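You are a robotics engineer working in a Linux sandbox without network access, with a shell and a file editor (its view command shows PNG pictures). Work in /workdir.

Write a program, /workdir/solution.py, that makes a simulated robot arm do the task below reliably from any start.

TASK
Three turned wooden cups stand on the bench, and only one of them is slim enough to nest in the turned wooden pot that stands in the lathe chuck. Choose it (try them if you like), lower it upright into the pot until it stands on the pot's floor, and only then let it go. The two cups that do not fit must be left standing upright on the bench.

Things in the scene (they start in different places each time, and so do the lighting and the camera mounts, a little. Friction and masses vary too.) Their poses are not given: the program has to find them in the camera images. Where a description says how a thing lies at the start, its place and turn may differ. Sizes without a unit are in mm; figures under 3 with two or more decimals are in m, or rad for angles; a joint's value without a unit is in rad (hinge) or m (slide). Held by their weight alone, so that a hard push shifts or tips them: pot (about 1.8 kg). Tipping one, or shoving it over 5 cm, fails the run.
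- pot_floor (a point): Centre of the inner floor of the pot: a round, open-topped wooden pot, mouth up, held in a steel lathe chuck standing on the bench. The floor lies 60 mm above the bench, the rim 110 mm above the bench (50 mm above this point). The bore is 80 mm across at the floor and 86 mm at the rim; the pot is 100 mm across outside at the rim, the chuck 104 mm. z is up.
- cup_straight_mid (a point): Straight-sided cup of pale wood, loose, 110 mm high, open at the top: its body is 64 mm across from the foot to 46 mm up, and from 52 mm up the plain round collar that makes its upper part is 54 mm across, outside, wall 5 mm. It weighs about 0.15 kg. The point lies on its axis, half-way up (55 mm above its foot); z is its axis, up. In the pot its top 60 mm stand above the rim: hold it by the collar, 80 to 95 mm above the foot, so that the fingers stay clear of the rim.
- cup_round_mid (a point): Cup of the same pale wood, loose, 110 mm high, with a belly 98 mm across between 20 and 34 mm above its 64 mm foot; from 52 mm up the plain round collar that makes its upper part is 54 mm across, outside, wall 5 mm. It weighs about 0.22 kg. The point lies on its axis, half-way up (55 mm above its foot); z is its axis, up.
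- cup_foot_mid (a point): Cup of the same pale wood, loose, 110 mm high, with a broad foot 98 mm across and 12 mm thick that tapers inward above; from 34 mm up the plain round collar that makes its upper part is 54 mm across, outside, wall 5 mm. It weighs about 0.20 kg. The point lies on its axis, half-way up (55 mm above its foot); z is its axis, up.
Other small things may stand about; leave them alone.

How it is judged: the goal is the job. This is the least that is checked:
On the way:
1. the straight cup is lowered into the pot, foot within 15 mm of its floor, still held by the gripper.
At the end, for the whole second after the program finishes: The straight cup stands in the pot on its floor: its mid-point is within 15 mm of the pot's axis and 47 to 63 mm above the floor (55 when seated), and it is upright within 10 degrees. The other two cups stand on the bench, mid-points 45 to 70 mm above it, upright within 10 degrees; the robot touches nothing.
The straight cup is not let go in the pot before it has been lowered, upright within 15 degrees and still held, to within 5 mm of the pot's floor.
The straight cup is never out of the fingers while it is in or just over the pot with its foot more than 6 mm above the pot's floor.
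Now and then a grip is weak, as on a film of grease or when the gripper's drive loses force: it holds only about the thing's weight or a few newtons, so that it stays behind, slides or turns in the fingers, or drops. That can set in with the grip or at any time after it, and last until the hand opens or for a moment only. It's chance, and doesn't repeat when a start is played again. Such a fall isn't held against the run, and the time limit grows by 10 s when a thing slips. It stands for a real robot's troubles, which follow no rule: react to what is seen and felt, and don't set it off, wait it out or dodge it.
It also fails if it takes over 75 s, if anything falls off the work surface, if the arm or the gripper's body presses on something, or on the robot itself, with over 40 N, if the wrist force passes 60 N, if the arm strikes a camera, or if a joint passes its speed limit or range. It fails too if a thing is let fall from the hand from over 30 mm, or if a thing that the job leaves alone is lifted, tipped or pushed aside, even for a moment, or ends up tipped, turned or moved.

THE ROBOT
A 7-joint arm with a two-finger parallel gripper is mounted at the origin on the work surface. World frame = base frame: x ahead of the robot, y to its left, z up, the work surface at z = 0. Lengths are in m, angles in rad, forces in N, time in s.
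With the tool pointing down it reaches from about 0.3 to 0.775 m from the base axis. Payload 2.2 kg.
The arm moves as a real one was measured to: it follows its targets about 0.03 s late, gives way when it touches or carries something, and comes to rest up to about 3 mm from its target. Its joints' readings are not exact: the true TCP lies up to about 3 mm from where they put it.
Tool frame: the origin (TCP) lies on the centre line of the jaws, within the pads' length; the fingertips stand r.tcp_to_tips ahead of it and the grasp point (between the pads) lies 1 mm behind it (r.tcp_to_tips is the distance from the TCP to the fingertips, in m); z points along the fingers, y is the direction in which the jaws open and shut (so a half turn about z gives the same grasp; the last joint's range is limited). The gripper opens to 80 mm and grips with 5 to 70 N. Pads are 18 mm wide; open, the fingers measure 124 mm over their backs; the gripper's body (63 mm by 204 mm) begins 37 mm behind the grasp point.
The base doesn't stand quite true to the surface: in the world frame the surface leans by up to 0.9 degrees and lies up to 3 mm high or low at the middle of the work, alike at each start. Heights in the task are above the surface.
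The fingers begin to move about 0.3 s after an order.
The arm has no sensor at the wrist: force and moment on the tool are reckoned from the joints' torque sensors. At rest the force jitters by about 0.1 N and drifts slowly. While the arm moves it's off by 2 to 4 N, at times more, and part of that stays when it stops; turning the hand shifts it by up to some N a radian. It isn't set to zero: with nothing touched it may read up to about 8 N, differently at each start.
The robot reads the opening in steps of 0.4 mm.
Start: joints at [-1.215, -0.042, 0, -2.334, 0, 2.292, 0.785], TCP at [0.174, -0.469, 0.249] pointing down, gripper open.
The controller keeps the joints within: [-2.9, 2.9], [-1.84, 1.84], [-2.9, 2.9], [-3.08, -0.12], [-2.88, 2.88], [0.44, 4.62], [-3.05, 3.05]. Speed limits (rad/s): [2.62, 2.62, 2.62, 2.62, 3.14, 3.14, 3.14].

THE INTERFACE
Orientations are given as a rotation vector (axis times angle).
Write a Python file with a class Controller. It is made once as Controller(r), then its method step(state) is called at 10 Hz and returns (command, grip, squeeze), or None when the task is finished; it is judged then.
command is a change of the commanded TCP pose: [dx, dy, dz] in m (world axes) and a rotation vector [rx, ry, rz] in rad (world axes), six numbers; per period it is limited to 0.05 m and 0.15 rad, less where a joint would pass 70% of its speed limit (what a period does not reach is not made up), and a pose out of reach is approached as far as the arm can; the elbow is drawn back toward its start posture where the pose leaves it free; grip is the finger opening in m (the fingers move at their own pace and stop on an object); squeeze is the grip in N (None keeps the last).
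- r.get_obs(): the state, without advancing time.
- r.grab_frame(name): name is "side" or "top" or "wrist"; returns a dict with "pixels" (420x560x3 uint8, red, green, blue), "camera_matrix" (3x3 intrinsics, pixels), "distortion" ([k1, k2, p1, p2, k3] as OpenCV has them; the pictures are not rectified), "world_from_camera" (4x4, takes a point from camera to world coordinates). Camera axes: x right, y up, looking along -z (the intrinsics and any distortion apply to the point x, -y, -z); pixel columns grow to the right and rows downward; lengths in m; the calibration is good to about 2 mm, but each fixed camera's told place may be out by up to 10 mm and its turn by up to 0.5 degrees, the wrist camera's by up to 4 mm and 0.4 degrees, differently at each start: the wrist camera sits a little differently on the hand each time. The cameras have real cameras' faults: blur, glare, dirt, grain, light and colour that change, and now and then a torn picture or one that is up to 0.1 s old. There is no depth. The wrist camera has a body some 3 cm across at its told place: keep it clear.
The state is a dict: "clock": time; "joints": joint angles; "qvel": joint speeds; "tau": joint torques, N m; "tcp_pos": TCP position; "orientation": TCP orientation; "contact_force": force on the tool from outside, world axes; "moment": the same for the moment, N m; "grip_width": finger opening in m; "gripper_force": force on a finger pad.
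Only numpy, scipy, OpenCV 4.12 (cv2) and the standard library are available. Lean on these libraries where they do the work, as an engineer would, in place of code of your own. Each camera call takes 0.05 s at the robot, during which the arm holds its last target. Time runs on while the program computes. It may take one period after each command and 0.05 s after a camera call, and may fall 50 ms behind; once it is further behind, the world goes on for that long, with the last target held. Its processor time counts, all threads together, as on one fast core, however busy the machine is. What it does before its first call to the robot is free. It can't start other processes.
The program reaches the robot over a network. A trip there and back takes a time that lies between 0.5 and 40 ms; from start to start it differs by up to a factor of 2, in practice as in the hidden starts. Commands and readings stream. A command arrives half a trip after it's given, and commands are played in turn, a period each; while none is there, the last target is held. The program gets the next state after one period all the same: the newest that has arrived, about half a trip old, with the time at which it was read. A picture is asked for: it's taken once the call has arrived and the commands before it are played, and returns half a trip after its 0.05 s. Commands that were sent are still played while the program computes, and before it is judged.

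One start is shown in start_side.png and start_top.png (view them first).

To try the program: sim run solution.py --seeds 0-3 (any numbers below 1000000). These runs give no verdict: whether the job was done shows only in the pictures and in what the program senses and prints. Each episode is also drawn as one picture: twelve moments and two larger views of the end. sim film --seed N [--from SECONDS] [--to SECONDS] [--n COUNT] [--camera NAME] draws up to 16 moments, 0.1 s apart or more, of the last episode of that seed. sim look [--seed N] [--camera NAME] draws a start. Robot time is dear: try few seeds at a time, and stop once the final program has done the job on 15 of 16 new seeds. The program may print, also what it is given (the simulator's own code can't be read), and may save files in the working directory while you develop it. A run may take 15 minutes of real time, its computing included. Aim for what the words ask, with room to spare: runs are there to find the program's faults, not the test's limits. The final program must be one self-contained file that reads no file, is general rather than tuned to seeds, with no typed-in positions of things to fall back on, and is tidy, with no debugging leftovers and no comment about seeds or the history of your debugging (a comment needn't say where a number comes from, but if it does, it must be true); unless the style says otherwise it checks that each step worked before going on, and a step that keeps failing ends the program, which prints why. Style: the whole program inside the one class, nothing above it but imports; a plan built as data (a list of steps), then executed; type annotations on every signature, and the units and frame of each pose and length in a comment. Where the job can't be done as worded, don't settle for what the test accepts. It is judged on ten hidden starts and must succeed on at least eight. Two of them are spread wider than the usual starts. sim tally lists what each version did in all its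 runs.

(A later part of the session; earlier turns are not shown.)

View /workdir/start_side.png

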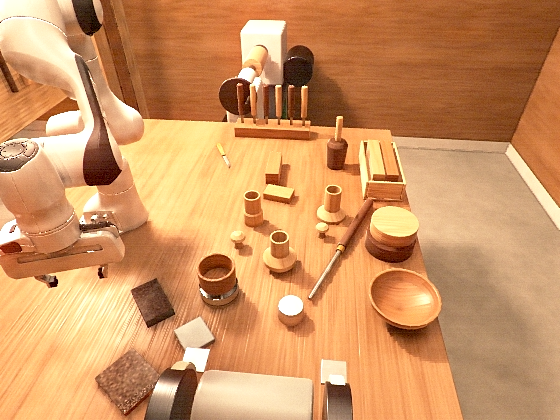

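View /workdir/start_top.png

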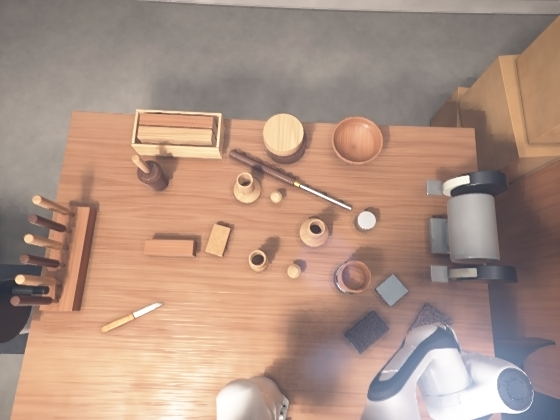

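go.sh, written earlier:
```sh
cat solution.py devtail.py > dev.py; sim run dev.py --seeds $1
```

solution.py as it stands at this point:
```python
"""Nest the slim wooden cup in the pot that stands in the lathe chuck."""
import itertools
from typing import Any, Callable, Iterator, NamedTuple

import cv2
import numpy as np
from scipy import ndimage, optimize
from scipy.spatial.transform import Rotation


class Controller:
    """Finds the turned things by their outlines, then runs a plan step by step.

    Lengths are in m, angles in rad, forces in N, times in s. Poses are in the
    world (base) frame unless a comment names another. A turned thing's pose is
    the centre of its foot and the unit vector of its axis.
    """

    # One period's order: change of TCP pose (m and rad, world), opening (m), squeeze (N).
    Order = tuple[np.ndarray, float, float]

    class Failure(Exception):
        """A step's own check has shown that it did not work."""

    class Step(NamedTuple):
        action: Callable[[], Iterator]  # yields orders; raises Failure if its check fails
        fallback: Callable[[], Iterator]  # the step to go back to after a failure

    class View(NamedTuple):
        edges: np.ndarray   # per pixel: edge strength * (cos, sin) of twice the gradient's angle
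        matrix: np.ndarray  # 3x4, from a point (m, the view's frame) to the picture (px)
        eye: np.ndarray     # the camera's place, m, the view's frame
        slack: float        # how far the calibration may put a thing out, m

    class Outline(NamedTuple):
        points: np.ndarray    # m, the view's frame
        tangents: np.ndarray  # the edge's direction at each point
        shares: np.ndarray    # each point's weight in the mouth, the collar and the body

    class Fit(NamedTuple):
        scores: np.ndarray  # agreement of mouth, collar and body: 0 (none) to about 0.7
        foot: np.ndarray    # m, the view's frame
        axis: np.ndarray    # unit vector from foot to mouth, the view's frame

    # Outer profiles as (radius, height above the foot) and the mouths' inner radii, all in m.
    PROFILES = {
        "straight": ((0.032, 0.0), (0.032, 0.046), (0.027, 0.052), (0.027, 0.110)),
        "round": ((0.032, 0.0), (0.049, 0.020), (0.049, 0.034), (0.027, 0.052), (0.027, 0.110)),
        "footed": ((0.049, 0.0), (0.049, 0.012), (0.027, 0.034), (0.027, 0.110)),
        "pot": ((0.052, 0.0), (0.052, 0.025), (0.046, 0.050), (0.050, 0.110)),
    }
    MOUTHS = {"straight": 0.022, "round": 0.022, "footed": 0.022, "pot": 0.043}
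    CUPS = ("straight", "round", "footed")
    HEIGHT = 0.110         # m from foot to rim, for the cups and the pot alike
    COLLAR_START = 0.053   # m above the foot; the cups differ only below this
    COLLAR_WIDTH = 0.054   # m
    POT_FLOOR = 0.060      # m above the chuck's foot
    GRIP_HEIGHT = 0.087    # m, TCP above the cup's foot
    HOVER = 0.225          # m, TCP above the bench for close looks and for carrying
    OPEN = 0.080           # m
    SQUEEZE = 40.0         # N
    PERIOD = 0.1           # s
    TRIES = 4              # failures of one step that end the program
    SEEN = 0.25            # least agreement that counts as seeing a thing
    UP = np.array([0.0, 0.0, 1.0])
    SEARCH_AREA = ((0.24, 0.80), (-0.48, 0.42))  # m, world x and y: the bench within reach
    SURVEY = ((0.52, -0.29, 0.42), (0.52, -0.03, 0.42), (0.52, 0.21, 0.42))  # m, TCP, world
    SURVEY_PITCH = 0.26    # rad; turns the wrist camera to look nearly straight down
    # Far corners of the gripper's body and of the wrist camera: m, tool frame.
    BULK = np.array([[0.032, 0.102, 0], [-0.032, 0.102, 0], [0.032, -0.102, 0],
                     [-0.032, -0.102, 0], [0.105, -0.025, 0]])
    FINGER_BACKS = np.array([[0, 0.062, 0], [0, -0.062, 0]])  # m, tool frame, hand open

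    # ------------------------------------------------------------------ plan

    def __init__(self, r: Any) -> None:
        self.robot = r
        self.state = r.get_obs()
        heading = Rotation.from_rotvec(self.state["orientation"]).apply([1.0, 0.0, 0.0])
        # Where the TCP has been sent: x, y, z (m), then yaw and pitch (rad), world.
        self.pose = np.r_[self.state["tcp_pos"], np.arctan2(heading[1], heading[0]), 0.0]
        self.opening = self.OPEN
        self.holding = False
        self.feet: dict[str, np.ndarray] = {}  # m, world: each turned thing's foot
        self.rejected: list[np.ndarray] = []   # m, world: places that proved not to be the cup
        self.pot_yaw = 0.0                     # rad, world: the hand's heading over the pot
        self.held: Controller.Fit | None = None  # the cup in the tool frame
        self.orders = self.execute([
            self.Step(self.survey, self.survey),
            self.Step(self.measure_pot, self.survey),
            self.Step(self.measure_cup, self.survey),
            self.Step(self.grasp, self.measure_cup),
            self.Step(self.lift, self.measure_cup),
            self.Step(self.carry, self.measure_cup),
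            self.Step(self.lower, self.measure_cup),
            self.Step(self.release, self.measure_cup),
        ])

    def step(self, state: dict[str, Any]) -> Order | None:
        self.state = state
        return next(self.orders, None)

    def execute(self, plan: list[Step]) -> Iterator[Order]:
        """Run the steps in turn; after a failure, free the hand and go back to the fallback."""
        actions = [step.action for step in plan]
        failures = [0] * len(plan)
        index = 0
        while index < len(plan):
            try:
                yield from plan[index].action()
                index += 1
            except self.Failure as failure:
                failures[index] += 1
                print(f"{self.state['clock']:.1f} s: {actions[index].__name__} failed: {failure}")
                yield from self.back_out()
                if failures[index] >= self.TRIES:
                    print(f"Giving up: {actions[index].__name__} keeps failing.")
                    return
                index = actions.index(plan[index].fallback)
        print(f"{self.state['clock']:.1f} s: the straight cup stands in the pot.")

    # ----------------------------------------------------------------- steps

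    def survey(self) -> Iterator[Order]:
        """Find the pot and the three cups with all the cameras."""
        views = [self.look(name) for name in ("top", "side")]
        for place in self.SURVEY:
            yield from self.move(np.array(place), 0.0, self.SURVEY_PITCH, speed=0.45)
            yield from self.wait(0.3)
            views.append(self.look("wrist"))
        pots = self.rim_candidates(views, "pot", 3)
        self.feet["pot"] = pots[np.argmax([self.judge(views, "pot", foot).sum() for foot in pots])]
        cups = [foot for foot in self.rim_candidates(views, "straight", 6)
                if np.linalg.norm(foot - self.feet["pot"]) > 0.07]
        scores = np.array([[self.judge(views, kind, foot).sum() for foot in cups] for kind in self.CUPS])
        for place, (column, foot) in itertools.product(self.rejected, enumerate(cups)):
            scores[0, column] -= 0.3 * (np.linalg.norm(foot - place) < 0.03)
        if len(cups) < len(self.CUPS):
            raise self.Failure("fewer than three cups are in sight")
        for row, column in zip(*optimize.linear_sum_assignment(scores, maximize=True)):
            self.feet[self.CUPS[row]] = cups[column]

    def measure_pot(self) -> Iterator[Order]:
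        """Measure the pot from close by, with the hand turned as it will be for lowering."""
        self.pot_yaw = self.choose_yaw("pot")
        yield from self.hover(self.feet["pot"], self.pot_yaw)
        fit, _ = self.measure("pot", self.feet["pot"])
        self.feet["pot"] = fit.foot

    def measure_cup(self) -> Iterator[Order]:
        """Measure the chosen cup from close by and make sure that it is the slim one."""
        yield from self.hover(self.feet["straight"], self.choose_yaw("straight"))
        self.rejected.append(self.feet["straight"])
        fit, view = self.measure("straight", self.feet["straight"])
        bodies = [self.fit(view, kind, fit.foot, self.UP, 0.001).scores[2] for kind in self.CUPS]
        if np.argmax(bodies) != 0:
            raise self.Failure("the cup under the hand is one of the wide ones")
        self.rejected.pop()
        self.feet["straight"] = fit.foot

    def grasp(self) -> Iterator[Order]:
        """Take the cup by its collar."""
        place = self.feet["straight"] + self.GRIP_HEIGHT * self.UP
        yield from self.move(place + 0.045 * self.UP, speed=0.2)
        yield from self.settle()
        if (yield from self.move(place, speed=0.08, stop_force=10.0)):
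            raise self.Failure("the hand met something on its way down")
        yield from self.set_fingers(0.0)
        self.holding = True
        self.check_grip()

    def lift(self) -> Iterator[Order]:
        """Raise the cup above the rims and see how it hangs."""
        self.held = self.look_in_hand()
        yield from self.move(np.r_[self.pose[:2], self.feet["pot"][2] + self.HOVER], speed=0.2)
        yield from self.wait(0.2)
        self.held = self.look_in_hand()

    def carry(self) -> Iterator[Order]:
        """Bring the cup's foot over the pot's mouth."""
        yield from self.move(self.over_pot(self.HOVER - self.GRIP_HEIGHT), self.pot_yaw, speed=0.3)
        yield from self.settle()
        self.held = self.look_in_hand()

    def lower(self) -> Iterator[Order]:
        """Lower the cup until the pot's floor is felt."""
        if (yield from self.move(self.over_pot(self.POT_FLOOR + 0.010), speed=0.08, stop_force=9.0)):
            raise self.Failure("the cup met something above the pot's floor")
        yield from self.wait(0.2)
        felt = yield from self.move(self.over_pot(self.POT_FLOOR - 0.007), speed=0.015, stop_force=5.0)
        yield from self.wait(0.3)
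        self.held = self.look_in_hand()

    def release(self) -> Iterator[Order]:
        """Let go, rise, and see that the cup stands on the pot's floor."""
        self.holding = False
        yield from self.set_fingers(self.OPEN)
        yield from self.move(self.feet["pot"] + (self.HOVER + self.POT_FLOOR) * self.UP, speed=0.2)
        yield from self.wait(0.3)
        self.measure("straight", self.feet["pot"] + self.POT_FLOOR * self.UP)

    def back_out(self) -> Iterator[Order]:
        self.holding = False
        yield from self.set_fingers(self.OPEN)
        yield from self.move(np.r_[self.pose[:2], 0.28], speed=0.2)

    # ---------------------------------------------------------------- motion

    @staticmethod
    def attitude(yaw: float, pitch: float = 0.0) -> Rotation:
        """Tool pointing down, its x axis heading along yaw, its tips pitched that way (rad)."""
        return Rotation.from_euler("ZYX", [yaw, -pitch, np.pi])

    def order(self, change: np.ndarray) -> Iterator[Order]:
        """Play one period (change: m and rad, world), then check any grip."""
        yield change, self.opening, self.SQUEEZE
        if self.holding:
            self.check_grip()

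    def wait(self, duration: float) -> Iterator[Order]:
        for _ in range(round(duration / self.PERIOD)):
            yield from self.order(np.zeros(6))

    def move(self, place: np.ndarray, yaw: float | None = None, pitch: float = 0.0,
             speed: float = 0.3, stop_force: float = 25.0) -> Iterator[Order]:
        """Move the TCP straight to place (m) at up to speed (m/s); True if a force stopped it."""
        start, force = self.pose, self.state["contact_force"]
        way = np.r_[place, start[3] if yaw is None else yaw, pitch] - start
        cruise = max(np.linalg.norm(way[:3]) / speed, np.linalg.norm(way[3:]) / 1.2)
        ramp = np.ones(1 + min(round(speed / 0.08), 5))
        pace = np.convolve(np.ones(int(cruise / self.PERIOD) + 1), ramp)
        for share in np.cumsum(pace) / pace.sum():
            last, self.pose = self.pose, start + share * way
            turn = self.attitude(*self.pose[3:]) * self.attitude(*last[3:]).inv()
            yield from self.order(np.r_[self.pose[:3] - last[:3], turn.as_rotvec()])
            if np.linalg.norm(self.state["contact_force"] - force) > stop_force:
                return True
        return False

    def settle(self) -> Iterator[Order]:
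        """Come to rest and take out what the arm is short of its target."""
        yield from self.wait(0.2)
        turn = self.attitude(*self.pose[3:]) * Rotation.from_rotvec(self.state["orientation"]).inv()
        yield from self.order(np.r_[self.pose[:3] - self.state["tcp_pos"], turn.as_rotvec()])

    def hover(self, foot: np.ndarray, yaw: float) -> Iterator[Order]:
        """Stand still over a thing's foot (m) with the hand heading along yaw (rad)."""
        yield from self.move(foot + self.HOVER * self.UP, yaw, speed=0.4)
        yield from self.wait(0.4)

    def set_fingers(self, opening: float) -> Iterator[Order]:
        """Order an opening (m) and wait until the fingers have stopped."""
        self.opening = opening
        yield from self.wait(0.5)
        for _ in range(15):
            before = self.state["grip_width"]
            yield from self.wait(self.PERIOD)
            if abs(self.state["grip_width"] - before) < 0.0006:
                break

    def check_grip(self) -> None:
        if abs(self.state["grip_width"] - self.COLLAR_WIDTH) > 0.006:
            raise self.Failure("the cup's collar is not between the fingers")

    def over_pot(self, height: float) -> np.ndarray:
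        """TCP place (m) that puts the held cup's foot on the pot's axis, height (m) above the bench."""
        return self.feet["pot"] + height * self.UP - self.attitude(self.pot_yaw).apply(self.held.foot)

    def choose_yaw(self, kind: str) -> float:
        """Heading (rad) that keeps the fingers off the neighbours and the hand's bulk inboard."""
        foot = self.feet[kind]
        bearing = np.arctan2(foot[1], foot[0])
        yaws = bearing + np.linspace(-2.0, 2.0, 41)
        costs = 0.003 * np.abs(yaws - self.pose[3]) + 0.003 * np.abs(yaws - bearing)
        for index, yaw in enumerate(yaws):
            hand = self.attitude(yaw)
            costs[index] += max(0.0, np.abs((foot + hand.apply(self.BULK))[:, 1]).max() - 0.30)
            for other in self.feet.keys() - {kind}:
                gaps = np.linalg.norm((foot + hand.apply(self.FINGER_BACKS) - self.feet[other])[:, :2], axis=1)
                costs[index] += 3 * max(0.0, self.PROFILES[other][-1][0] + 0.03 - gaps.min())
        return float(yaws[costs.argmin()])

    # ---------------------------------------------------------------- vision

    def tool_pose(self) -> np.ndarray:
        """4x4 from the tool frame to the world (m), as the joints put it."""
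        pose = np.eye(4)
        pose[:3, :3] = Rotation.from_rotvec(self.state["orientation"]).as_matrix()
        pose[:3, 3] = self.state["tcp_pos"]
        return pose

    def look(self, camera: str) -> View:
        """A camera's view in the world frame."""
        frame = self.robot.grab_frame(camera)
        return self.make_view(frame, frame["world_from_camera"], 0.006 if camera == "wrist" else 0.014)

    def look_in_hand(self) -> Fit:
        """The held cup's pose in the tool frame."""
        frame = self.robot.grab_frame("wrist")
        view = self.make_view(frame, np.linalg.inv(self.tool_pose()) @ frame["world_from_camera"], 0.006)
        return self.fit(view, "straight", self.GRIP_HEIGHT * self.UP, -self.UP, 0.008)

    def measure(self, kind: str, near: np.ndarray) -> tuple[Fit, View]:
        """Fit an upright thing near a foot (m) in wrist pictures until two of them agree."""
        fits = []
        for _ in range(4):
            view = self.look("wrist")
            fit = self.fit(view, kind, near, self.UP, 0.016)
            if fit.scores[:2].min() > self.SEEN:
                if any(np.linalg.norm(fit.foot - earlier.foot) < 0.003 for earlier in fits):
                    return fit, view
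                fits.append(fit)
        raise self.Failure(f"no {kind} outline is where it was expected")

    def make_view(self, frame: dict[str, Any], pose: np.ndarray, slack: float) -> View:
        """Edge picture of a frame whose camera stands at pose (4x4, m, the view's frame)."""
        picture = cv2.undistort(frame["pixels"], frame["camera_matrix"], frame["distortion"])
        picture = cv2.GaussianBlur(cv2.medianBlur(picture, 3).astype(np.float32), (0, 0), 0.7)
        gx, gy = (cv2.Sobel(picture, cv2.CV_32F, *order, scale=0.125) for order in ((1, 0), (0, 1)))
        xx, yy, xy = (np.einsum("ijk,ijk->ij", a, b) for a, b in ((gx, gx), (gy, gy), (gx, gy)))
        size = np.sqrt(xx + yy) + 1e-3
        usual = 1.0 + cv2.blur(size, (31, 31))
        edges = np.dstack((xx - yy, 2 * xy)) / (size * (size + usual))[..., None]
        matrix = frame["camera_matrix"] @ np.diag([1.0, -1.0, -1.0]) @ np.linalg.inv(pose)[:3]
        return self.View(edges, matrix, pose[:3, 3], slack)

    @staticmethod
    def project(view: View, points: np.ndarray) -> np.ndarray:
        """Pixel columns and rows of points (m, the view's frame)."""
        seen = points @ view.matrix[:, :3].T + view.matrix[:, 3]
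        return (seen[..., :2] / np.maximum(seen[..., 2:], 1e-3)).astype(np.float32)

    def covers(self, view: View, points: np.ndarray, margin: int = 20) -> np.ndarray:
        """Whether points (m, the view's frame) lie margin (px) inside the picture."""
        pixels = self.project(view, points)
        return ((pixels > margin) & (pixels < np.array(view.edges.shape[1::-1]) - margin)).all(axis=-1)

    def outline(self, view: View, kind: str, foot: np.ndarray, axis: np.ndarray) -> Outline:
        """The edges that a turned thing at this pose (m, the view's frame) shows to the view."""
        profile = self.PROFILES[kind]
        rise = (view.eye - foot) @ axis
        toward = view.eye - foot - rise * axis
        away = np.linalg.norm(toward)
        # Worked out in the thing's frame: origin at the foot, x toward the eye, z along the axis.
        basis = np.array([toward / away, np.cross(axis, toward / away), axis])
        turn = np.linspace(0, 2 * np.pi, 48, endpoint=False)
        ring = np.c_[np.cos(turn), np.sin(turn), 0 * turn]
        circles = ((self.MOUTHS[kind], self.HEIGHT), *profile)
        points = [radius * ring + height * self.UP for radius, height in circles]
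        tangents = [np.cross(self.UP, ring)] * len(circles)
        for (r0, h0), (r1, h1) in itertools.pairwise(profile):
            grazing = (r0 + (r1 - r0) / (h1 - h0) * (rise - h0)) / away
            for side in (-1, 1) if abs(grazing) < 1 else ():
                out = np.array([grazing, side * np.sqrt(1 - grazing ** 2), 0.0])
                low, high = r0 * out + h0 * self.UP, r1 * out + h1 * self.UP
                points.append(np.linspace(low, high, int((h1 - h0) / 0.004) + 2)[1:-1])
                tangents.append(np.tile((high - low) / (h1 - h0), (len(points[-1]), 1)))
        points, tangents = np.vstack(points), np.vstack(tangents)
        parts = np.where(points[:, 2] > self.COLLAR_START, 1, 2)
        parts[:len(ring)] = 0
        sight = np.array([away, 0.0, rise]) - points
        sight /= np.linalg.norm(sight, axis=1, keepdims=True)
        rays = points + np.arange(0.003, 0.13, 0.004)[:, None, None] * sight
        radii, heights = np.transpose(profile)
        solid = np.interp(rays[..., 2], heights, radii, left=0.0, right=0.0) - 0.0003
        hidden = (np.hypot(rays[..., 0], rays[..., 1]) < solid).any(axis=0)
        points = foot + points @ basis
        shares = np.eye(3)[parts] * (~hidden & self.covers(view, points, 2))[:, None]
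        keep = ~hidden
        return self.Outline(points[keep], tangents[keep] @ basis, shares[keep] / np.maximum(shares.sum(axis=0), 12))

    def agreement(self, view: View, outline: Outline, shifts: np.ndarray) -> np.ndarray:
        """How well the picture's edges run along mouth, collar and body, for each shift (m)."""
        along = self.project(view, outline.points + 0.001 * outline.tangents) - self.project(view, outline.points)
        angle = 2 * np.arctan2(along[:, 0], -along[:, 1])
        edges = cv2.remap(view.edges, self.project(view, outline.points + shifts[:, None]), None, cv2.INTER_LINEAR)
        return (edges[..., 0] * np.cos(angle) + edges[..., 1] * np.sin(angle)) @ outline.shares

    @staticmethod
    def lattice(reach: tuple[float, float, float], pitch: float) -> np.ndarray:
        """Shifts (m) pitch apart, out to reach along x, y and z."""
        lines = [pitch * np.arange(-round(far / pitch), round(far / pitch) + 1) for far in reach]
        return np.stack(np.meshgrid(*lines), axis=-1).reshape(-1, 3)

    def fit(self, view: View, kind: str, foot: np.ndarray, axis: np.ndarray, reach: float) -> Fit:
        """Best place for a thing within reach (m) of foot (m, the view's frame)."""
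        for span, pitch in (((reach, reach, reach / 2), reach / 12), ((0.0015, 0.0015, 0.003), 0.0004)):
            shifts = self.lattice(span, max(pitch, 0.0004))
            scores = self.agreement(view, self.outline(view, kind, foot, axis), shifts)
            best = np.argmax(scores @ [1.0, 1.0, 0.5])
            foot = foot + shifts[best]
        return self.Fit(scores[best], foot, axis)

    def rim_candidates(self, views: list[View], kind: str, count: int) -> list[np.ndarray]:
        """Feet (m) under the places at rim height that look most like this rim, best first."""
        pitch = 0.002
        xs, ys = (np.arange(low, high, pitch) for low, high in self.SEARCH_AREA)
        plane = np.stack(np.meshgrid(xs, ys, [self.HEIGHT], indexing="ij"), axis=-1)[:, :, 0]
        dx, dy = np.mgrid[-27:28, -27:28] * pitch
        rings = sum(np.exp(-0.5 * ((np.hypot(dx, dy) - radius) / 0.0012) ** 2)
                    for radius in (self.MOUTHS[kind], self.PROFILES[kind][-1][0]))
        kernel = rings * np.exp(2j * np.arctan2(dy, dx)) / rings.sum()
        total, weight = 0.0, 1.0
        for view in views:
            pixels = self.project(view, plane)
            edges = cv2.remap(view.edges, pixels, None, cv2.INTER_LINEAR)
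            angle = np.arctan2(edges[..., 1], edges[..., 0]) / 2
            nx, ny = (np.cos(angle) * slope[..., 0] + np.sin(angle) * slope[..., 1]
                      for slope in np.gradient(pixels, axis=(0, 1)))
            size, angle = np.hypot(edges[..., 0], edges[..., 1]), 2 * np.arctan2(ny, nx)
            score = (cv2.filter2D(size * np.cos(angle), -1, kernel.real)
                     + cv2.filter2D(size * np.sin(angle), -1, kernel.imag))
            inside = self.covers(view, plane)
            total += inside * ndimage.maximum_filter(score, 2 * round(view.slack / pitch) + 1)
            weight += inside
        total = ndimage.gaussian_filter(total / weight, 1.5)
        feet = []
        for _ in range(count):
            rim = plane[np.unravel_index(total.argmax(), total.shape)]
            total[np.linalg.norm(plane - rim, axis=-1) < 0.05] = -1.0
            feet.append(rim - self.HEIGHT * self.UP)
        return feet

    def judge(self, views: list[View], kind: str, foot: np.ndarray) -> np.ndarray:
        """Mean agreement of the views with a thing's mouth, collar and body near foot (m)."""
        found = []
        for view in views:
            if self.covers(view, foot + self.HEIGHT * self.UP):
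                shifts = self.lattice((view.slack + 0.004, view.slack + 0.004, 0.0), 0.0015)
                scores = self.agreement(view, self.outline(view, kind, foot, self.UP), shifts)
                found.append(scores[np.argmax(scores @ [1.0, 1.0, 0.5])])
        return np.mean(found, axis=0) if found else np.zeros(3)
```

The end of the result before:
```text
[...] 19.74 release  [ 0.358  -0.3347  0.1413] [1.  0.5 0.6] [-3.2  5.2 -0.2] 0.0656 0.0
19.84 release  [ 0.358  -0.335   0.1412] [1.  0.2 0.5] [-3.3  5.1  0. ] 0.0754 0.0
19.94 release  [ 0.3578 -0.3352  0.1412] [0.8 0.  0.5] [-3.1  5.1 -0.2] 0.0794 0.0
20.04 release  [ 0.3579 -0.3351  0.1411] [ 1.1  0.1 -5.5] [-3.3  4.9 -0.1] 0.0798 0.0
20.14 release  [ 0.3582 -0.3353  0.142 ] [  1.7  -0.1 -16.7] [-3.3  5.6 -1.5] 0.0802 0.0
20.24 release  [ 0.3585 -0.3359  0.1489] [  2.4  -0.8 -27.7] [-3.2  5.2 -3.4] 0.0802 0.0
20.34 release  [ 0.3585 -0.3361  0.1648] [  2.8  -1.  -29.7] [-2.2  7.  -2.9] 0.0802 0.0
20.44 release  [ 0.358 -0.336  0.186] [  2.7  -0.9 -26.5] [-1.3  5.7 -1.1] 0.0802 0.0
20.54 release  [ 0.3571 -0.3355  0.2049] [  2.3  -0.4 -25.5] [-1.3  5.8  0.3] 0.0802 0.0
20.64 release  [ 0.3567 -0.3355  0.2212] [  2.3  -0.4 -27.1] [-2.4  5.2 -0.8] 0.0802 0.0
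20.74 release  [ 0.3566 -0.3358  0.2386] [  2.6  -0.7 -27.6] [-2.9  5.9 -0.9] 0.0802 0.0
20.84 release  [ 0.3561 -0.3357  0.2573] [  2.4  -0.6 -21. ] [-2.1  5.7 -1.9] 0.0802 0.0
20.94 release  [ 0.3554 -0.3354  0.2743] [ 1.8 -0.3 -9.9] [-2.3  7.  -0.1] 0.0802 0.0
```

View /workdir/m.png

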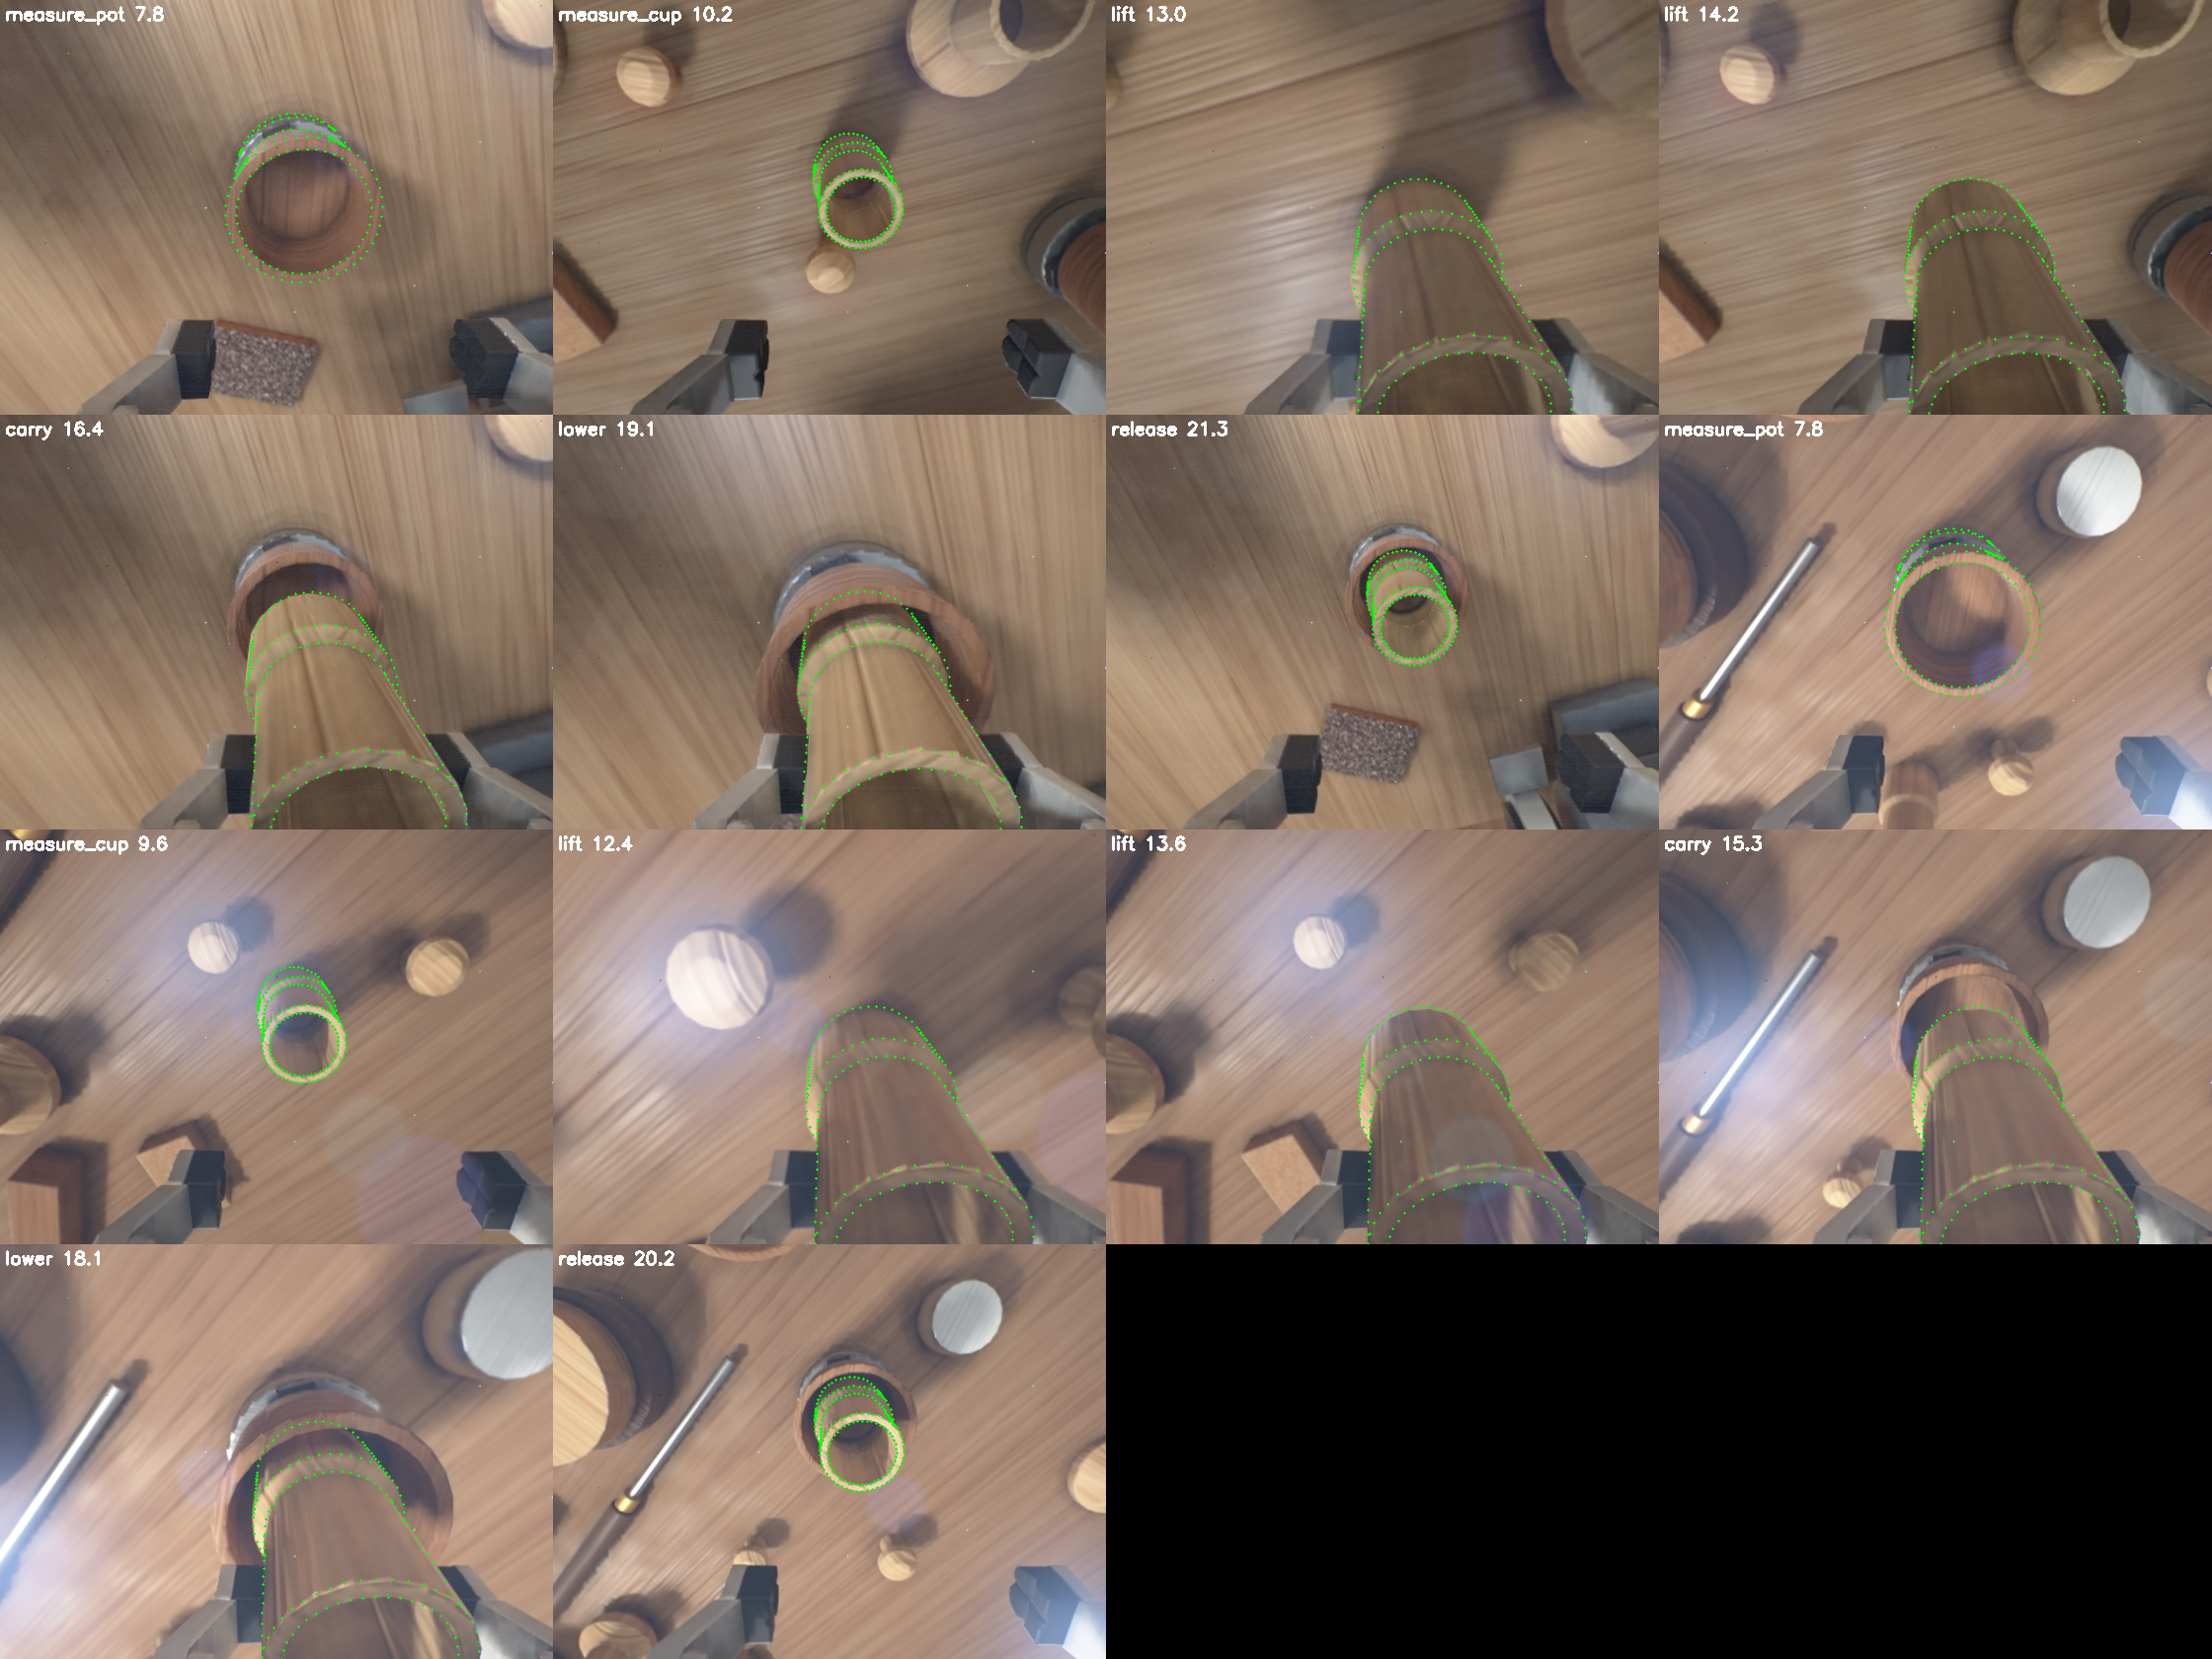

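```bash
cd /workdir; python3 - <<'E'
s=open('solution.py').read()
def rep(a,b,new):
    global s
    i=s.index(a); j=s.index(b,i); s=s[:i]+new+s[j:]
rep("    def measure_cup(","    # ---------------------------------------------------------------- motion",'''    def measure_cup(self) -> Iterator[Order]:
        """Measure the chosen cup from close by and make sure that it is the slim one."""
        yaw = self.pot_yaw if self.in_pot(self.feet["straight"]) else self.choose_yaw("straight")
        yield from self.hover(self.feet["straight"], yaw)
        self.rejected.append(self.feet["straight"])
        fit, view = self.measure("straight", self.feet["straight"])
        bodies = [self.fit(view, kind, fit.foot, self.UP, 0.001).scores[2] for kind in self.CUPS]
        if np.argmax(bodies) != 0 and not self.in_pot(fit.foot):
            raise self.Failure("the cup under the hand is one of the wide ones")
        self.rejected.pop()
        self.feet["straight"] = fit.foot

    def grasp(self) -> Iterator[Order]:
        """Take the cup by its collar."""
        place = self.feet["straight"] + self.GRIP_HEIGHT * self.UP
        yield from self.move(place + 0.045 * self.UP, speed=0.2)
        yield from self.settle()
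        if (yield from self.move(place, speed=0.08, stop_force=10.0)):
            raise self.Failure("the hand met something on its way down")
        yield from self.set_fingers(0.0)
        self.holding = True
        self.held = self.taken = self.fit(self.hand_view(), "straight", self.GRIP_HEIGHT * self.UP, -self.UP, 0.008)
        self.check_grip()
        if self.state["gripper_force"] < 0.5 * self.SQUEEZE:
            raise self.Failure("the fingers do not press as ordered")

    def lift(self) -> Iterator[Order]:
        """Raise the cup above the rims, and see that it comes along."""
        for height in (self.pose[2] + 0.02, self.feet["pot"][2] + self.HOVER):
            yield from self.move(np.r_[self.pose[:2], height], speed=0.2)
            yield from self.wait(self.PERIOD)
            self.track_cup()
            slide = self.held.foot[2] - self.taken.foot[2]
            if abs(slide) > 0.005 or abs(self.lean()) > 0.09:
                raise self.Failure(f"the cup has slid {slide * 1000:.0f} mm and turned {self.lean():.2f} rad")

    def carry(self) -> Iterator[Order]:
        """Bring the cup's foot over the pot's mouth."""
        above = self.feet["pot"] + (self.HOVER - self.GRIP_HEIGHT) * self.UP
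        if (yield from self.move_cup(above, self.pot_yaw, speed=0.3, stop_force=15.0)):
            raise self.Failure("the cup met something on its way")
        self.feet["straight"] = self.feet["pot"] + self.POT_FLOOR * self.UP
        yield from self.wait(0.2)
        self.track_cup()
        if np.linalg.norm(self.cup_foot()[:2] - above[:2]) > 0.003 or abs(self.lean() + self.pose[4]) > 0.05:
            yield from self.move_cup(above, speed=0.1)
            yield from self.settle()

    def lower(self) -> Iterator[Order]:
        """Lower the cup until the pot's floor carries it."""
        floor = self.feet["pot"] + self.POT_FLOOR * self.UP
        felt = yield from self.move_cup(floor + 0.010 * self.UP, speed=0.08, stop_force=9.0)
        if not felt:
            yield from self.wait(0.2)
            felt = yield from self.move(self.pose[:3] - 0.019 * self.UP, speed=0.015, stop_force=5.0)
        yield from self.wait(0.2)
        self.track_cup()
        # A weak grip cannot pass on the floor's push: the cup rides up in the fingers instead.
        gap = self.cup_foot() - floor
        if gap[2] > (0.005 if felt else 0.002) or np.linalg.norm(gap[:2]) > 0.012:
            raise self.Failure(f"the cup's foot has stopped {np.round(gap * 1000)} mm from the floor's centre")
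        if abs(self.lean() + self.pose[4]) > 0.17:
            raise self.Failure("the cup leans in the pot")

    def release(self) -> Iterator[Order]:
        """Let go, rise, and see that the cup stands on the pot's floor."""
        floor = self.feet["pot"] + self.POT_FLOOR * self.UP
        yield from self.let_go()
        yield from self.hover(floor, self.pot_yaw)
        gap = self.measure("straight", floor)[0].foot - floor
        if abs(gap[2]) > 0.008 or np.linalg.norm(gap[:2]) > 0.012:
            raise self.Failure("the cup does not stand on the pot's floor")

    def back_out(self) -> Iterator[Order]:
        """After a failure: set down a cup that is still held, then open and rise."""
        try:
            if self.holding:
                self.check_grip()
                yield from self.set_down(self.feet["straight"])
        except self.Failure:
            if self.in_pot(self.state["tcp_pos"]):
                self.feet["straight"] = self.feet["pot"] + self.POT_FLOOR * self.UP
        yield from self.let_go()

    def set_down(self, foot: np.ndarray) -> Iterator[Order]:
        """Stand the held cup with its foot at this place (m)."""
        yield from self.move_cup(np.r_[foot[:2], self.cup_foot()[2]], stop_force=10.0)
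        if not (yield from self.move_cup(foot + 0.008 * self.UP, speed=0.15, stop_force=8.0)):
            yield from self.move_cup(foot - 0.005 * self.UP, speed=0.03, stop_force=5.0)
        yield from self.wait(0.2)

    def let_go(self) -> Iterator[Order]:
        """Open the hand and draw it straight up, clear of the cup."""
        self.holding = False
        yield from self.set_fingers(self.OPEN)
        height = max(self.pose[2], self.feet.get("straight", np.zeros(3))[2] + self.HOVER - 0.05)
        yield from self.move(np.r_[self.pose[:2], height], speed=0.2, stop_force=np.inf)

''')
rep("    def move(","        cruise =",'''    def move(self, place: np.ndarray, yaw: float | None = None, pitch: float | None = None,
             speed: float = 0.3, stop_force: float = 25.0) -> Iterator[Order]:
        """Move the TCP straight to place (m) at up to speed (m/s); True if stop_force (N) ended it.

        The hand turns to yaw and pitch (rad) on the way; None keeps either as it is.
        """
        start, force = self.pose, self.state["contact_force"]
        way = np.r_[place, start[3] if yaw is None else yaw, start[4] if pitch is None else pitch] - start
''')
s=s.replace("self.move(foot + self.HOVER * self.UP, yaw, speed=0.4)","self.move(foot + self.HOVER * self.UP, yaw, 0.0, speed=0.4)")
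s=s.replace("    def settle(",'''    def move_cup(self, foot: np.ndarray, yaw: float | None = None, speed: float = 0.3,
                 stop_force: float = 25.0) -> Iterator[Order]:
        """Like move, but for the held cup's foot (m), with the hand pitched to keep the cup upright."""
        yaw = self.pose[3] if yaw is None else yaw
        pitch = -self.lean() if abs(self.lean()) > 0.03 else 0.0
        place = foot - self.attitude(yaw, pitch).apply(self.held.foot)
        return (yield from self.move(place, yaw, pitch, speed, stop_force))

    def settle(''')
rep("    def over_pot(","    def choose_yaw",'''    def lean(self) -> float:
        """How far (rad) the held cup's foot has swung toward the tool's x axis."""
        return float(np.arctan2(-self.held.axis[0], -self.held.axis[2]))

    def cup_foot(self) -> np.ndarray:
        """The held cup's foot (m, world)."""
        return (self.tool_pose() @ np.r_[self.held.foot, 1.0])[:3]

    def in_pot(self, point: np.ndarray) -> bool:
        """Whether a point (m) lies in or over the pot's mouth."""
        return bool(np.linalg.norm((point - self.feet["pot"])[:2]) < self.MOUTHS["pot"])

''')
rep("    def look_in_hand(","    def measure(",'''    def hand_view(self) -> View:
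        """The wrist camera's view in the tool frame."""
        return self.make_view(self.robot.grab_frame("wrist"), self.camera_in_tool, 0.006)

    def track_cup(self) -> None:
        """Update the held cup's pose: between the pads it can slide, and turn about the tool's y."""
        for _ in range(3):
            view = self.hand_view()
            fits = []
            for lean in np.linspace(-0.48, 0.48, 25):
                turn = Rotation.from_euler("y", lean)
                outline = self.outline(view, "straight", turn.apply(self.taken.foot), turn.apply(-self.UP))
                shifts = turn.apply(self.lattice((0.006, 0.0, 0.022), 0.001) + 0.007 * self.UP)
                scores = self.agreement(view, outline, shifts)
                best = np.argmax(scores.sum(axis=1))
                fits.append(self.Fit(scores[best], turn.apply(self.taken.foot) + shifts[best], turn.apply(-self.UP)))
            rough = fits[np.argmax([fit.scores.sum() for fit in fits])]
            fit = self.fit(view, "straight", rough.foot, rough.axis, 0.001)
            if fit.scores.mean() > self.SEEN:
                self.held = fit
                return
        raise self.Failure("the cup is not to be seen in the hand")

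''')
s=s.replace('''        self.held: Controller.Fit | None = None  # the cup in the tool frame
''','''        # The cup in the tool frame, as it was taken and as it was last seen.
        self.taken = self.held = self.Fit(np.zeros(3), self.GRIP_HEIGHT * self.UP, -self.UP)
        self.camera_in_tool = np.linalg.inv(self.tool_pose()) @ r.grab_frame("wrist")["world_from_camera"]  # 4x4, m
''')
open('solution.py','w').write(s)
t=open('devtail.py').read()
t=t[:t.index("    def look_in_hand")]+'''    def track_cup(s, *a):
        super().track_cup(*a); f=s.held; print('   hand', f.scores, f.foot, 'lean %.2f'%s.lean(), 'world-pot', s.cup_foot()-s.feet['pot'], 'gf %.1f'%s.state['gripper_force']); s.fits.append((len(s.frames)-1,'t','straight',tuple(f)))
'''
open('devtail.py','w').write(t)
E
sh go.sh 4-11 | cut -c1-190
```

```text
seed 4: ran (30.72 s, 1.82 s of it while the program computed)
  peaks (forces smoothed over 0.04 s; joint_speed as a share of its limit): {'wrist_N': 3.39, 'joint_speed': 0.29}
  printed:
    [0.1] survey
    [5.1] measure_pot
       measure pot [0.608  0.3897 0.375 ] [ 0.3867 -0.2204 -0.0036] moved [-0.0013 -0.0004 -0.0036] yaw -1.02
    [8.1] measure_cup
       measure straight [0.7419 0.4248 0.36  ] [ 0.5831  0.0249 -0.0041] moved [-0.0009  0.0009 -0.0041] yaw -0.26
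    [10.0] grasp
    [12.8] lift
       hand [0.6877 0.4681 0.3687] [-0.0001 -0.0008  0.1059] lean -0.00 world-pot [0.1967 0.2459 0.0026] gf 5.9
    13.3 s: lift failed: the cup has slid 21 mm and turned -0.00 rad
    [16.4] measure_cup
       measure straight [0.7264 0.4302 0.3481] [ 0.5823  0.0245 -0.0052] moved [-0.0008 -0.0004 -0.0011] yaw -0.26
    [17.4] grasp
    [20.3] lift
       hand [0.5891 0.513  0.2628] [ 0.0004 -0.0004  0.0842] lean -0.00 world-pot [0.196  0.2451 0.023 ] gf 39.9
       hand [0.5976 0.5024 0.2469] [ 0.0004 -0.0004  0.0842] lean -0.00 world-pot [0.1953 0.2449 0.143 ] gf 39.9
    [22.0] carry
       hand [0.5695 0.4889 0.2143] [ 0.0004 -0.0004  0.0842] lean -0.00 world-pot [-0.0006  0.0004  0.1379] gf 39.9
    [23.9] lower
       hand [0.6108 0.4348 0.2473] [ 0.0008 -0.0004  0.0838] lean -0.00 world-pot [-0.0006 -0.0002  0.0605] gf 39.9
    [26.3] release
       measure straight [0.7169 0.5789 0.4616] [ 0.3872 -0.22    0.054 ] moved [ 0.0005  0.0004 -0.0024] yaw -1.02
    29.1 s: the straight cup stands in the pot.
    data/r_1799216447640251234.pkl {'pot': array([ 0.3867, -0.2204, -0.0036]), 'straight': array([ 0.3867, -0.2204,  0.0564]), 'round': array([0.574, 0.164, 0.   ]), 'footed': array([ 0.576,
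seed 5: ran (21.66 s, 1.68 s of it while the program computed)
  peaks (forces smoothed over 0.04 s; joint_speed as a share of its limit): {'wrist_N': 3.92, 'joint_speed': 0.37}
  printed:
    [0.1] survey
    [5.0] measure_pot
       measure pot [0.6033 0.4083 0.3626] [0.6211 0.1389 0.    ] moved [-0.0009  0.0009  0.    ] yaw 0.02
    [7.2] measure_cup
       measure straight [0.6855 0.5906 0.4582] [ 0.5743 -0.0284 -0.0048] moved [-0.0017 -0.0004 -0.0048] yaw -0.05
    [8.9] grasp
    [11.8] lift
       hand [0.5477 0.4192 0.2008] [0.0004 0.0004 0.0837] lean -0.00 world-pot [-0.0467 -0.1682  0.0201] gf 40.0
       hand [0.5366 0.4442 0.2355] [-0.0029  0.      0.0816] lean -0.04 world-pot [-0.0506 -0.1678  0.1446] gf 40.0
    [13.5] carry
       hand [0.5681 0.4579 0.1902] [-0.0031  0.      0.0818] lean -0.04 world-pot [-0.001  -0.      0.1372] gf 40.0
    [14.9] lower
       hand [0.5112 0.4517 0.2942] [-0.0029  0.      0.0822] lean -0.04 world-pot [ 0.     -0.0009  0.0623] gf 40.0
    [17.2] release
       measure straight [0.6823 0.5656 0.4546] [0.6233 0.1381 0.0584] moved [ 0.0023 -0.0008 -0.0016] yaw 0.02
    20.0 s: the straight cup stands in the pot.
    data/r_1799216426264570763.pkl {'pot': array([0.6211, 0.1389, 0.    ]), 'straight': array([0.6211, 0.1389, 0.06  ]), 'round': array([ 0.588, -0.232,  0.   ]), 'footed': array([0.41 , 0.1
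seed 6: ran (22.78 s, 1.48 s of it while the program computed)
  peaks (forces smoothed over 0.04 s; joint_speed as a share of its limit): {'wrist_N': 6.29, 'joint_speed': 0.58}
  printed:
    [0.1] survey
    [5.0] measure_pot
       measure pot [0.5819 0.4518 0.3408] [ 0.4523 -0.0053  0.0032] moved [ 0.0023 -0.0013  0.0032] yaw -0.01
    [7.1] measure_cup
       measure straight [0.589  0.2736 0.2459] [ 0.7067 -0.0464  0.0004] moved [-0.0013 -0.0004  0.0004] yaw -0.06
    [9.0] grasp
    [11.9] lift
       hand [0.5431 0.3544 0.1717] [-0.0015  0.0015  0.0869] lean -0.00 world-pot [ 0.2527 -0.0425  0.019 ] gf 40.0
       hand [0.6158 0.3748 0.2001] [-0.0033  0.0003  0.0829] lean -0.04 world-pot [ 0.2504 -0.0413  0.1435] gf 40.0
    [13.7] carry
       hand [0.606  0.4405 0.1176] [-0.0045  0.0011  0.0845] lean -0.04 world-pot [-0.0027 -0.0018  0.1366] gf 40.0
    [16.1] lower
       hand [0.5814 0.4133 0.3977] [-0.0029  0.0003  0.0835] lean -0.04 world-pot [0.003  0.0017 0.0631] gf 40.0
    [18.3] release
       measure straight [0.5717 0.4312 0.3924] [ 0.4571 -0.0036  0.0617] moved [ 0.0048  0.0017 -0.0015] yaw -0.01
    21.1 s: the straight cup stands in the pot.
    data/r_1799216429797340298.pkl {'pot': array([ 0.4523, -0.0053,  0.0032]), 'straight': array([ 0.4523, -0.0053,  0.0632]), 'round': array([0.502, 0.152, 0.   ]), 'footed': array([ 0.38 ,
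seed 7: ran (21.37 s, 1.23 s of it while the program computed)
  peaks (forces smoothed over 0.04 s; joint_speed as a share of its limit): {'wrist_N': 5.51, 'joint_speed': 0.29}
  printed:
    [0.1] survey
    [5.0] measure_pot
       measure pot [0.6757 0.4054 0.4772] [0.5583 0.0404 0.0009] moved [-0.0017  0.0004  0.0009] yaw 0.07
    [7.1] measure_cup
       measure straight [0.6678 0.5297 0.4491] [ 0.5785 -0.1104 -0.002 ] moved [ 0.0005 -0.0004 -0.002 ] yaw -0.19
    [8.6] grasp
    [11.3] lift
       hand [0.5814 0.419  0.2932] [-0.0004 -0.0016  0.0858] lean -0.00 world-pot [ 0.02   -0.1487  0.0197] gf 40.0
       hand [0.6081 0.4329 0.2605] [ 0.0004 -0.002   0.0846] lean -0.00 world-pot [ 0.0203 -0.1478  0.1415] gf 40.0
    [13.1] carry
       hand [0.6095 0.5257 0.3916] [-0.0004 -0.0016  0.0854] lean -0.00 world-pot [-0.0013  0.0006  0.1365] gf 40.0
    [14.5] lower
       hand [0.6111 0.5656 0.3621] [-0.0004 -0.0016  0.0854] lean -0.00 world-pot [-0.0008  0.0001  0.0604] gf 40.0
    [17.0] release
       measure straight [0.6619 0.5956 0.4366] [0.5583 0.0408 0.06  ] moved [ 0.      0.0004 -0.0009] yaw 0.07
    19.8 s: the straight cup stands in the pot.
    data/r_1799216426248567559.pkl {'pot': array([0.5583, 0.0404, 0.0009]), 'straight': array([0.5583, 0.0404, 0.0609]), 'round': array([ 0.454, -0.148,  0.   ]), 'footed': array([0.676, 0.1
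seed 8: ran (22.42 s, 1.57 s of it while the program computed)
  peaks (forces smoothed over 0.04 s; joint_speed as a share of its limit): {'wrist_N': 4.83, 'joint_speed': 0.56}
  printed:
    [0.1] survey
    [5.0] measure_pot
       measure pot [0.679 0.368 0.441] [ 0.4348 -0.0919  0.0017] moved [0.0008 0.0021 0.0017] yaw -0.21
    [7.5] measure_cup
       measure straight [0.7329 0.6014 0.383 ] [ 0.6679 -0.0844 -0.002 ] moved [-0.0021  0.0036 -0.002 ] yaw -0.13
    [9.3] grasp
    [12.1] lift
       hand [0.5664 0.4702 0.3603] [ 0.     -0.002   0.0854] lean -0.00 world-pot [0.233  0.0093 0.0192] gf 39.9
       hand [0.6436 0.3961 0.3396] [ 0.0002 -0.002   0.0848] lean -0.00 world-pot [0.2326 0.0091 0.141 ] gf 39.9
    [13.9] carry
       hand [0.5918 0.4749 0.3514] [ 0.    -0.002  0.085] lean -0.00 world-pot [-0.0019  0.0005  0.1375] gf 39.9
    [15.5] lower
       hand [0.6003 0.424  0.3558] [ 0.0008 -0.0024  0.0842] lean -0.00 world-pot [-0.0002 -0.0005  0.0604] gf 39.9
    [18.0] release
       measure straight [0.7176 0.6105 0.5091] [ 0.4347 -0.0924  0.0597] moved [-0.0001 -0.0005 -0.002 ] yaw -0.21
    20.8 s: the straight cup stands in the pot.
    data/r_1799216458781492006.pkl {'pot': array([ 0.4348, -0.0919,  0.0017]), 'straight': array([ 0.4348, -0.0919,  0.0617]), 'round': array([0.644, 0.052, 0.   ]), 'footed': array([ 0.44 ,
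seed 9: ran (23.61 s, 1.52 s of it while the program computed)
  peaks (forces smoothed over 0.04 s; joint_speed as a share of its limit): {'wrist_N': 7.28, 'joint_speed': 0.56}
  printed:
    [0.1] survey
    [5.0] measure_pot
       measure pot [0.6605 0.4433 0.4357] [ 0.412  -0.3304 -0.0017] moved [-0.004   0.0076 -0.0017] yaw 1.32
    [8.0] measure_cup
       measure straight [0.7047 0.5169 0.4222] [ 0.6799 -0.1951 -0.0033] moved [-0.0021  0.0009 -0.0033] yaw 0.02
    [10.3] grasp
    [13.1] lift
       hand [0.4113 0.431  0.2924] [-0.0002  0.0007  0.0839] lean -0.00 world-pot [0.2675 0.1348 0.0229] gf 40.0
       hand [0.4896 0.3826 0.3603] [0.     0.0007 0.0837] lean -0.00 world-pot [0.2671 0.1351 0.143 ] gf 40.0
    [14.8] carry
       hand [0.5561 0.4435 0.474 ] [-0.0004  0.0007  0.0845] lean -0.00 world-pot [-0.0011 -0.0011  0.1367] gf 40.0
    [16.7] lower
       hand [0.6146 0.4839 0.445 ] [-0.0004  0.0007  0.0837] lean -0.00 world-pot [-0.0009 -0.0011  0.0621] gf 40.0
    [19.2] release
       measure straight [0.6882 0.6274 0.517 ] [ 0.4116 -0.3313  0.0572] moved [-0.0004 -0.0009 -0.0011] yaw 1.32
    22.1 s: the straight cup stands in the pot.
    data/r_1799216459984407557.pkl {'pot': array([ 0.412 , -0.3304, -0.0017]), 'straight': array([ 0.412 , -0.3304,  0.0583]), 'round': array([0.596, 0.088, 0.   ]), 'footed': array([0.424, 
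seed 10: ran (22.82 s, 1.57 s of it while the program computed)
  peaks (forces smoothed over 0.04 s; joint_speed as a share of its limit): {'wrist_N': 8.05, 'joint_speed': 0.29}
  printed:
    [0.1] survey
    [5.0] measure_pot
       measure pot [0.6269 0.4504 0.3911] [ 0.636  -0.1571 -0.0061] moved [ 0.      0.0009 -0.0061] yaw -0.24
    [7.6] measure_cup
       measure straight [0.7253 0.6009 0.4053] [ 0.5703  0.1223 -0.0025] moved [-0.0017 -0.0017 -0.0025] yaw -0.19
    [9.5] grasp
    [12.4] lift
       hand [0.554  0.4475 0.2537] [-0.002  -0.0017  0.0866] lean -0.00 world-pot [-0.0675  0.2811  0.0255] gf 40.0
       hand [0.6548 0.5586 0.2851] [-0.0034 -0.0029  0.0825] lean -0.04 world-pot [-0.0692  0.2823  0.1443] gf 40.0
    [14.2] carry
       hand [0.5137 0.4538 0.2636] [-0.0016 -0.0021  0.0862] lean -0.00 world-pot [ 0.001  -0.0015  0.1336] gf 40.0
    [15.9] lower
       hand [0.5714 0.4985 0.3129] [-0.0038 -0.0029  0.0829] lean -0.04 world-pot [-0.0026  0.0015  0.0643] gf 39.9
    [18.4] release
       measure straight [0.7147 0.6102 0.4533] [ 0.6377 -0.1553  0.0547] moved [0.0017 0.0017 0.0008] yaw -0.24
    21.2 s: the straight cup stands in the pot.
    data/r_1799216463153947224.pkl {'pot': array([ 0.636 , -0.1571, -0.0061]), 'straight': array([ 0.636 , -0.1571,  0.0539]), 'round': array([ 0.56 , -0.292,  0.   ]), 'footed': array([0.62
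seed 11: ran (23.44 s, 1.49 s of it while the program computed)
  peaks (forces smoothed over 0.04 s; joint_speed as a share of its limit): {'wrist_N': 7.77, 'joint_speed': 0.57}
  printed:
    [0.1] survey
    [5.1] measure_pot
       measure pot [0.66   0.3922 0.3916] [ 0.612  -0.0459 -0.0013] moved [ 0.      0.0021 -0.0013] yaw -0.08
    [7.5] measure_cup
       measure straight [0.7197 0.5511 0.5217] [ 0.368  -0.2771 -0.0039] moved [ 0.     -0.0031 -0.0039] yaw 1.36
    [9.8] grasp
    [12.7] lift
       hand [0.5633 0.5807 0.4072] [0.0003 0.     0.0851] lean -0.00 world-pot [-0.2437 -0.2304  0.0211] gf 39.8
       hand [0.575  0.5494 0.4797] [0.0003 0.     0.0847] lean -0.00 world-pot [-0.2441 -0.2298  0.1417] gf 39.8
    [14.5] carry
       hand [0.7003 0.5811 0.5782] [0.0007 0.     0.0843] lean -0.00 world-pot [0.0003 0.001  0.1378] gf 39.8
    [16.5] lower
       hand [0.6963 0.5012 0.5421] [0.0007 0.     0.0847] lean -0.00 world-pot [-0.      0.0001  0.0608] gf 39.8
    [19.0] release
       measure straight [0.72   0.6129 0.4761] [ 0.6119 -0.0464  0.0575] moved [-0.0001 -0.0005 -0.0012] yaw -0.08
    21.8 s: the straight cup stands in the pot.
    data/r_1799216478113924250.pkl {'pot': array([ 0.612 , -0.0459, -0.0013]), 'straight': array([ 0.612 , -0.0459,  0.0587]), 'round': array([ 0.48 , -0.084,  0.   ]), 'footed': array([0.52
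seed 4 drawn, picture: /workdir/pics/film_33_4.png
seed 5 drawn, picture: /workdir/pics/film_33_5.png
seed 6 drawn, picture: /workdir/pics/film_33_6.png
seed 7 drawn, picture: /workdir/pics/film_33_7.png
seed 8 drawn, picture: /workdir/pics/film_33_8.png
seed 9 drawn, picture: /workdir/pics/film_33_9.png
seed 10 drawn, picture: /workdir/pics/film_33_10.png
seed 11 drawn, picture: /workdir/pics/film_33_11.png
8 run
```

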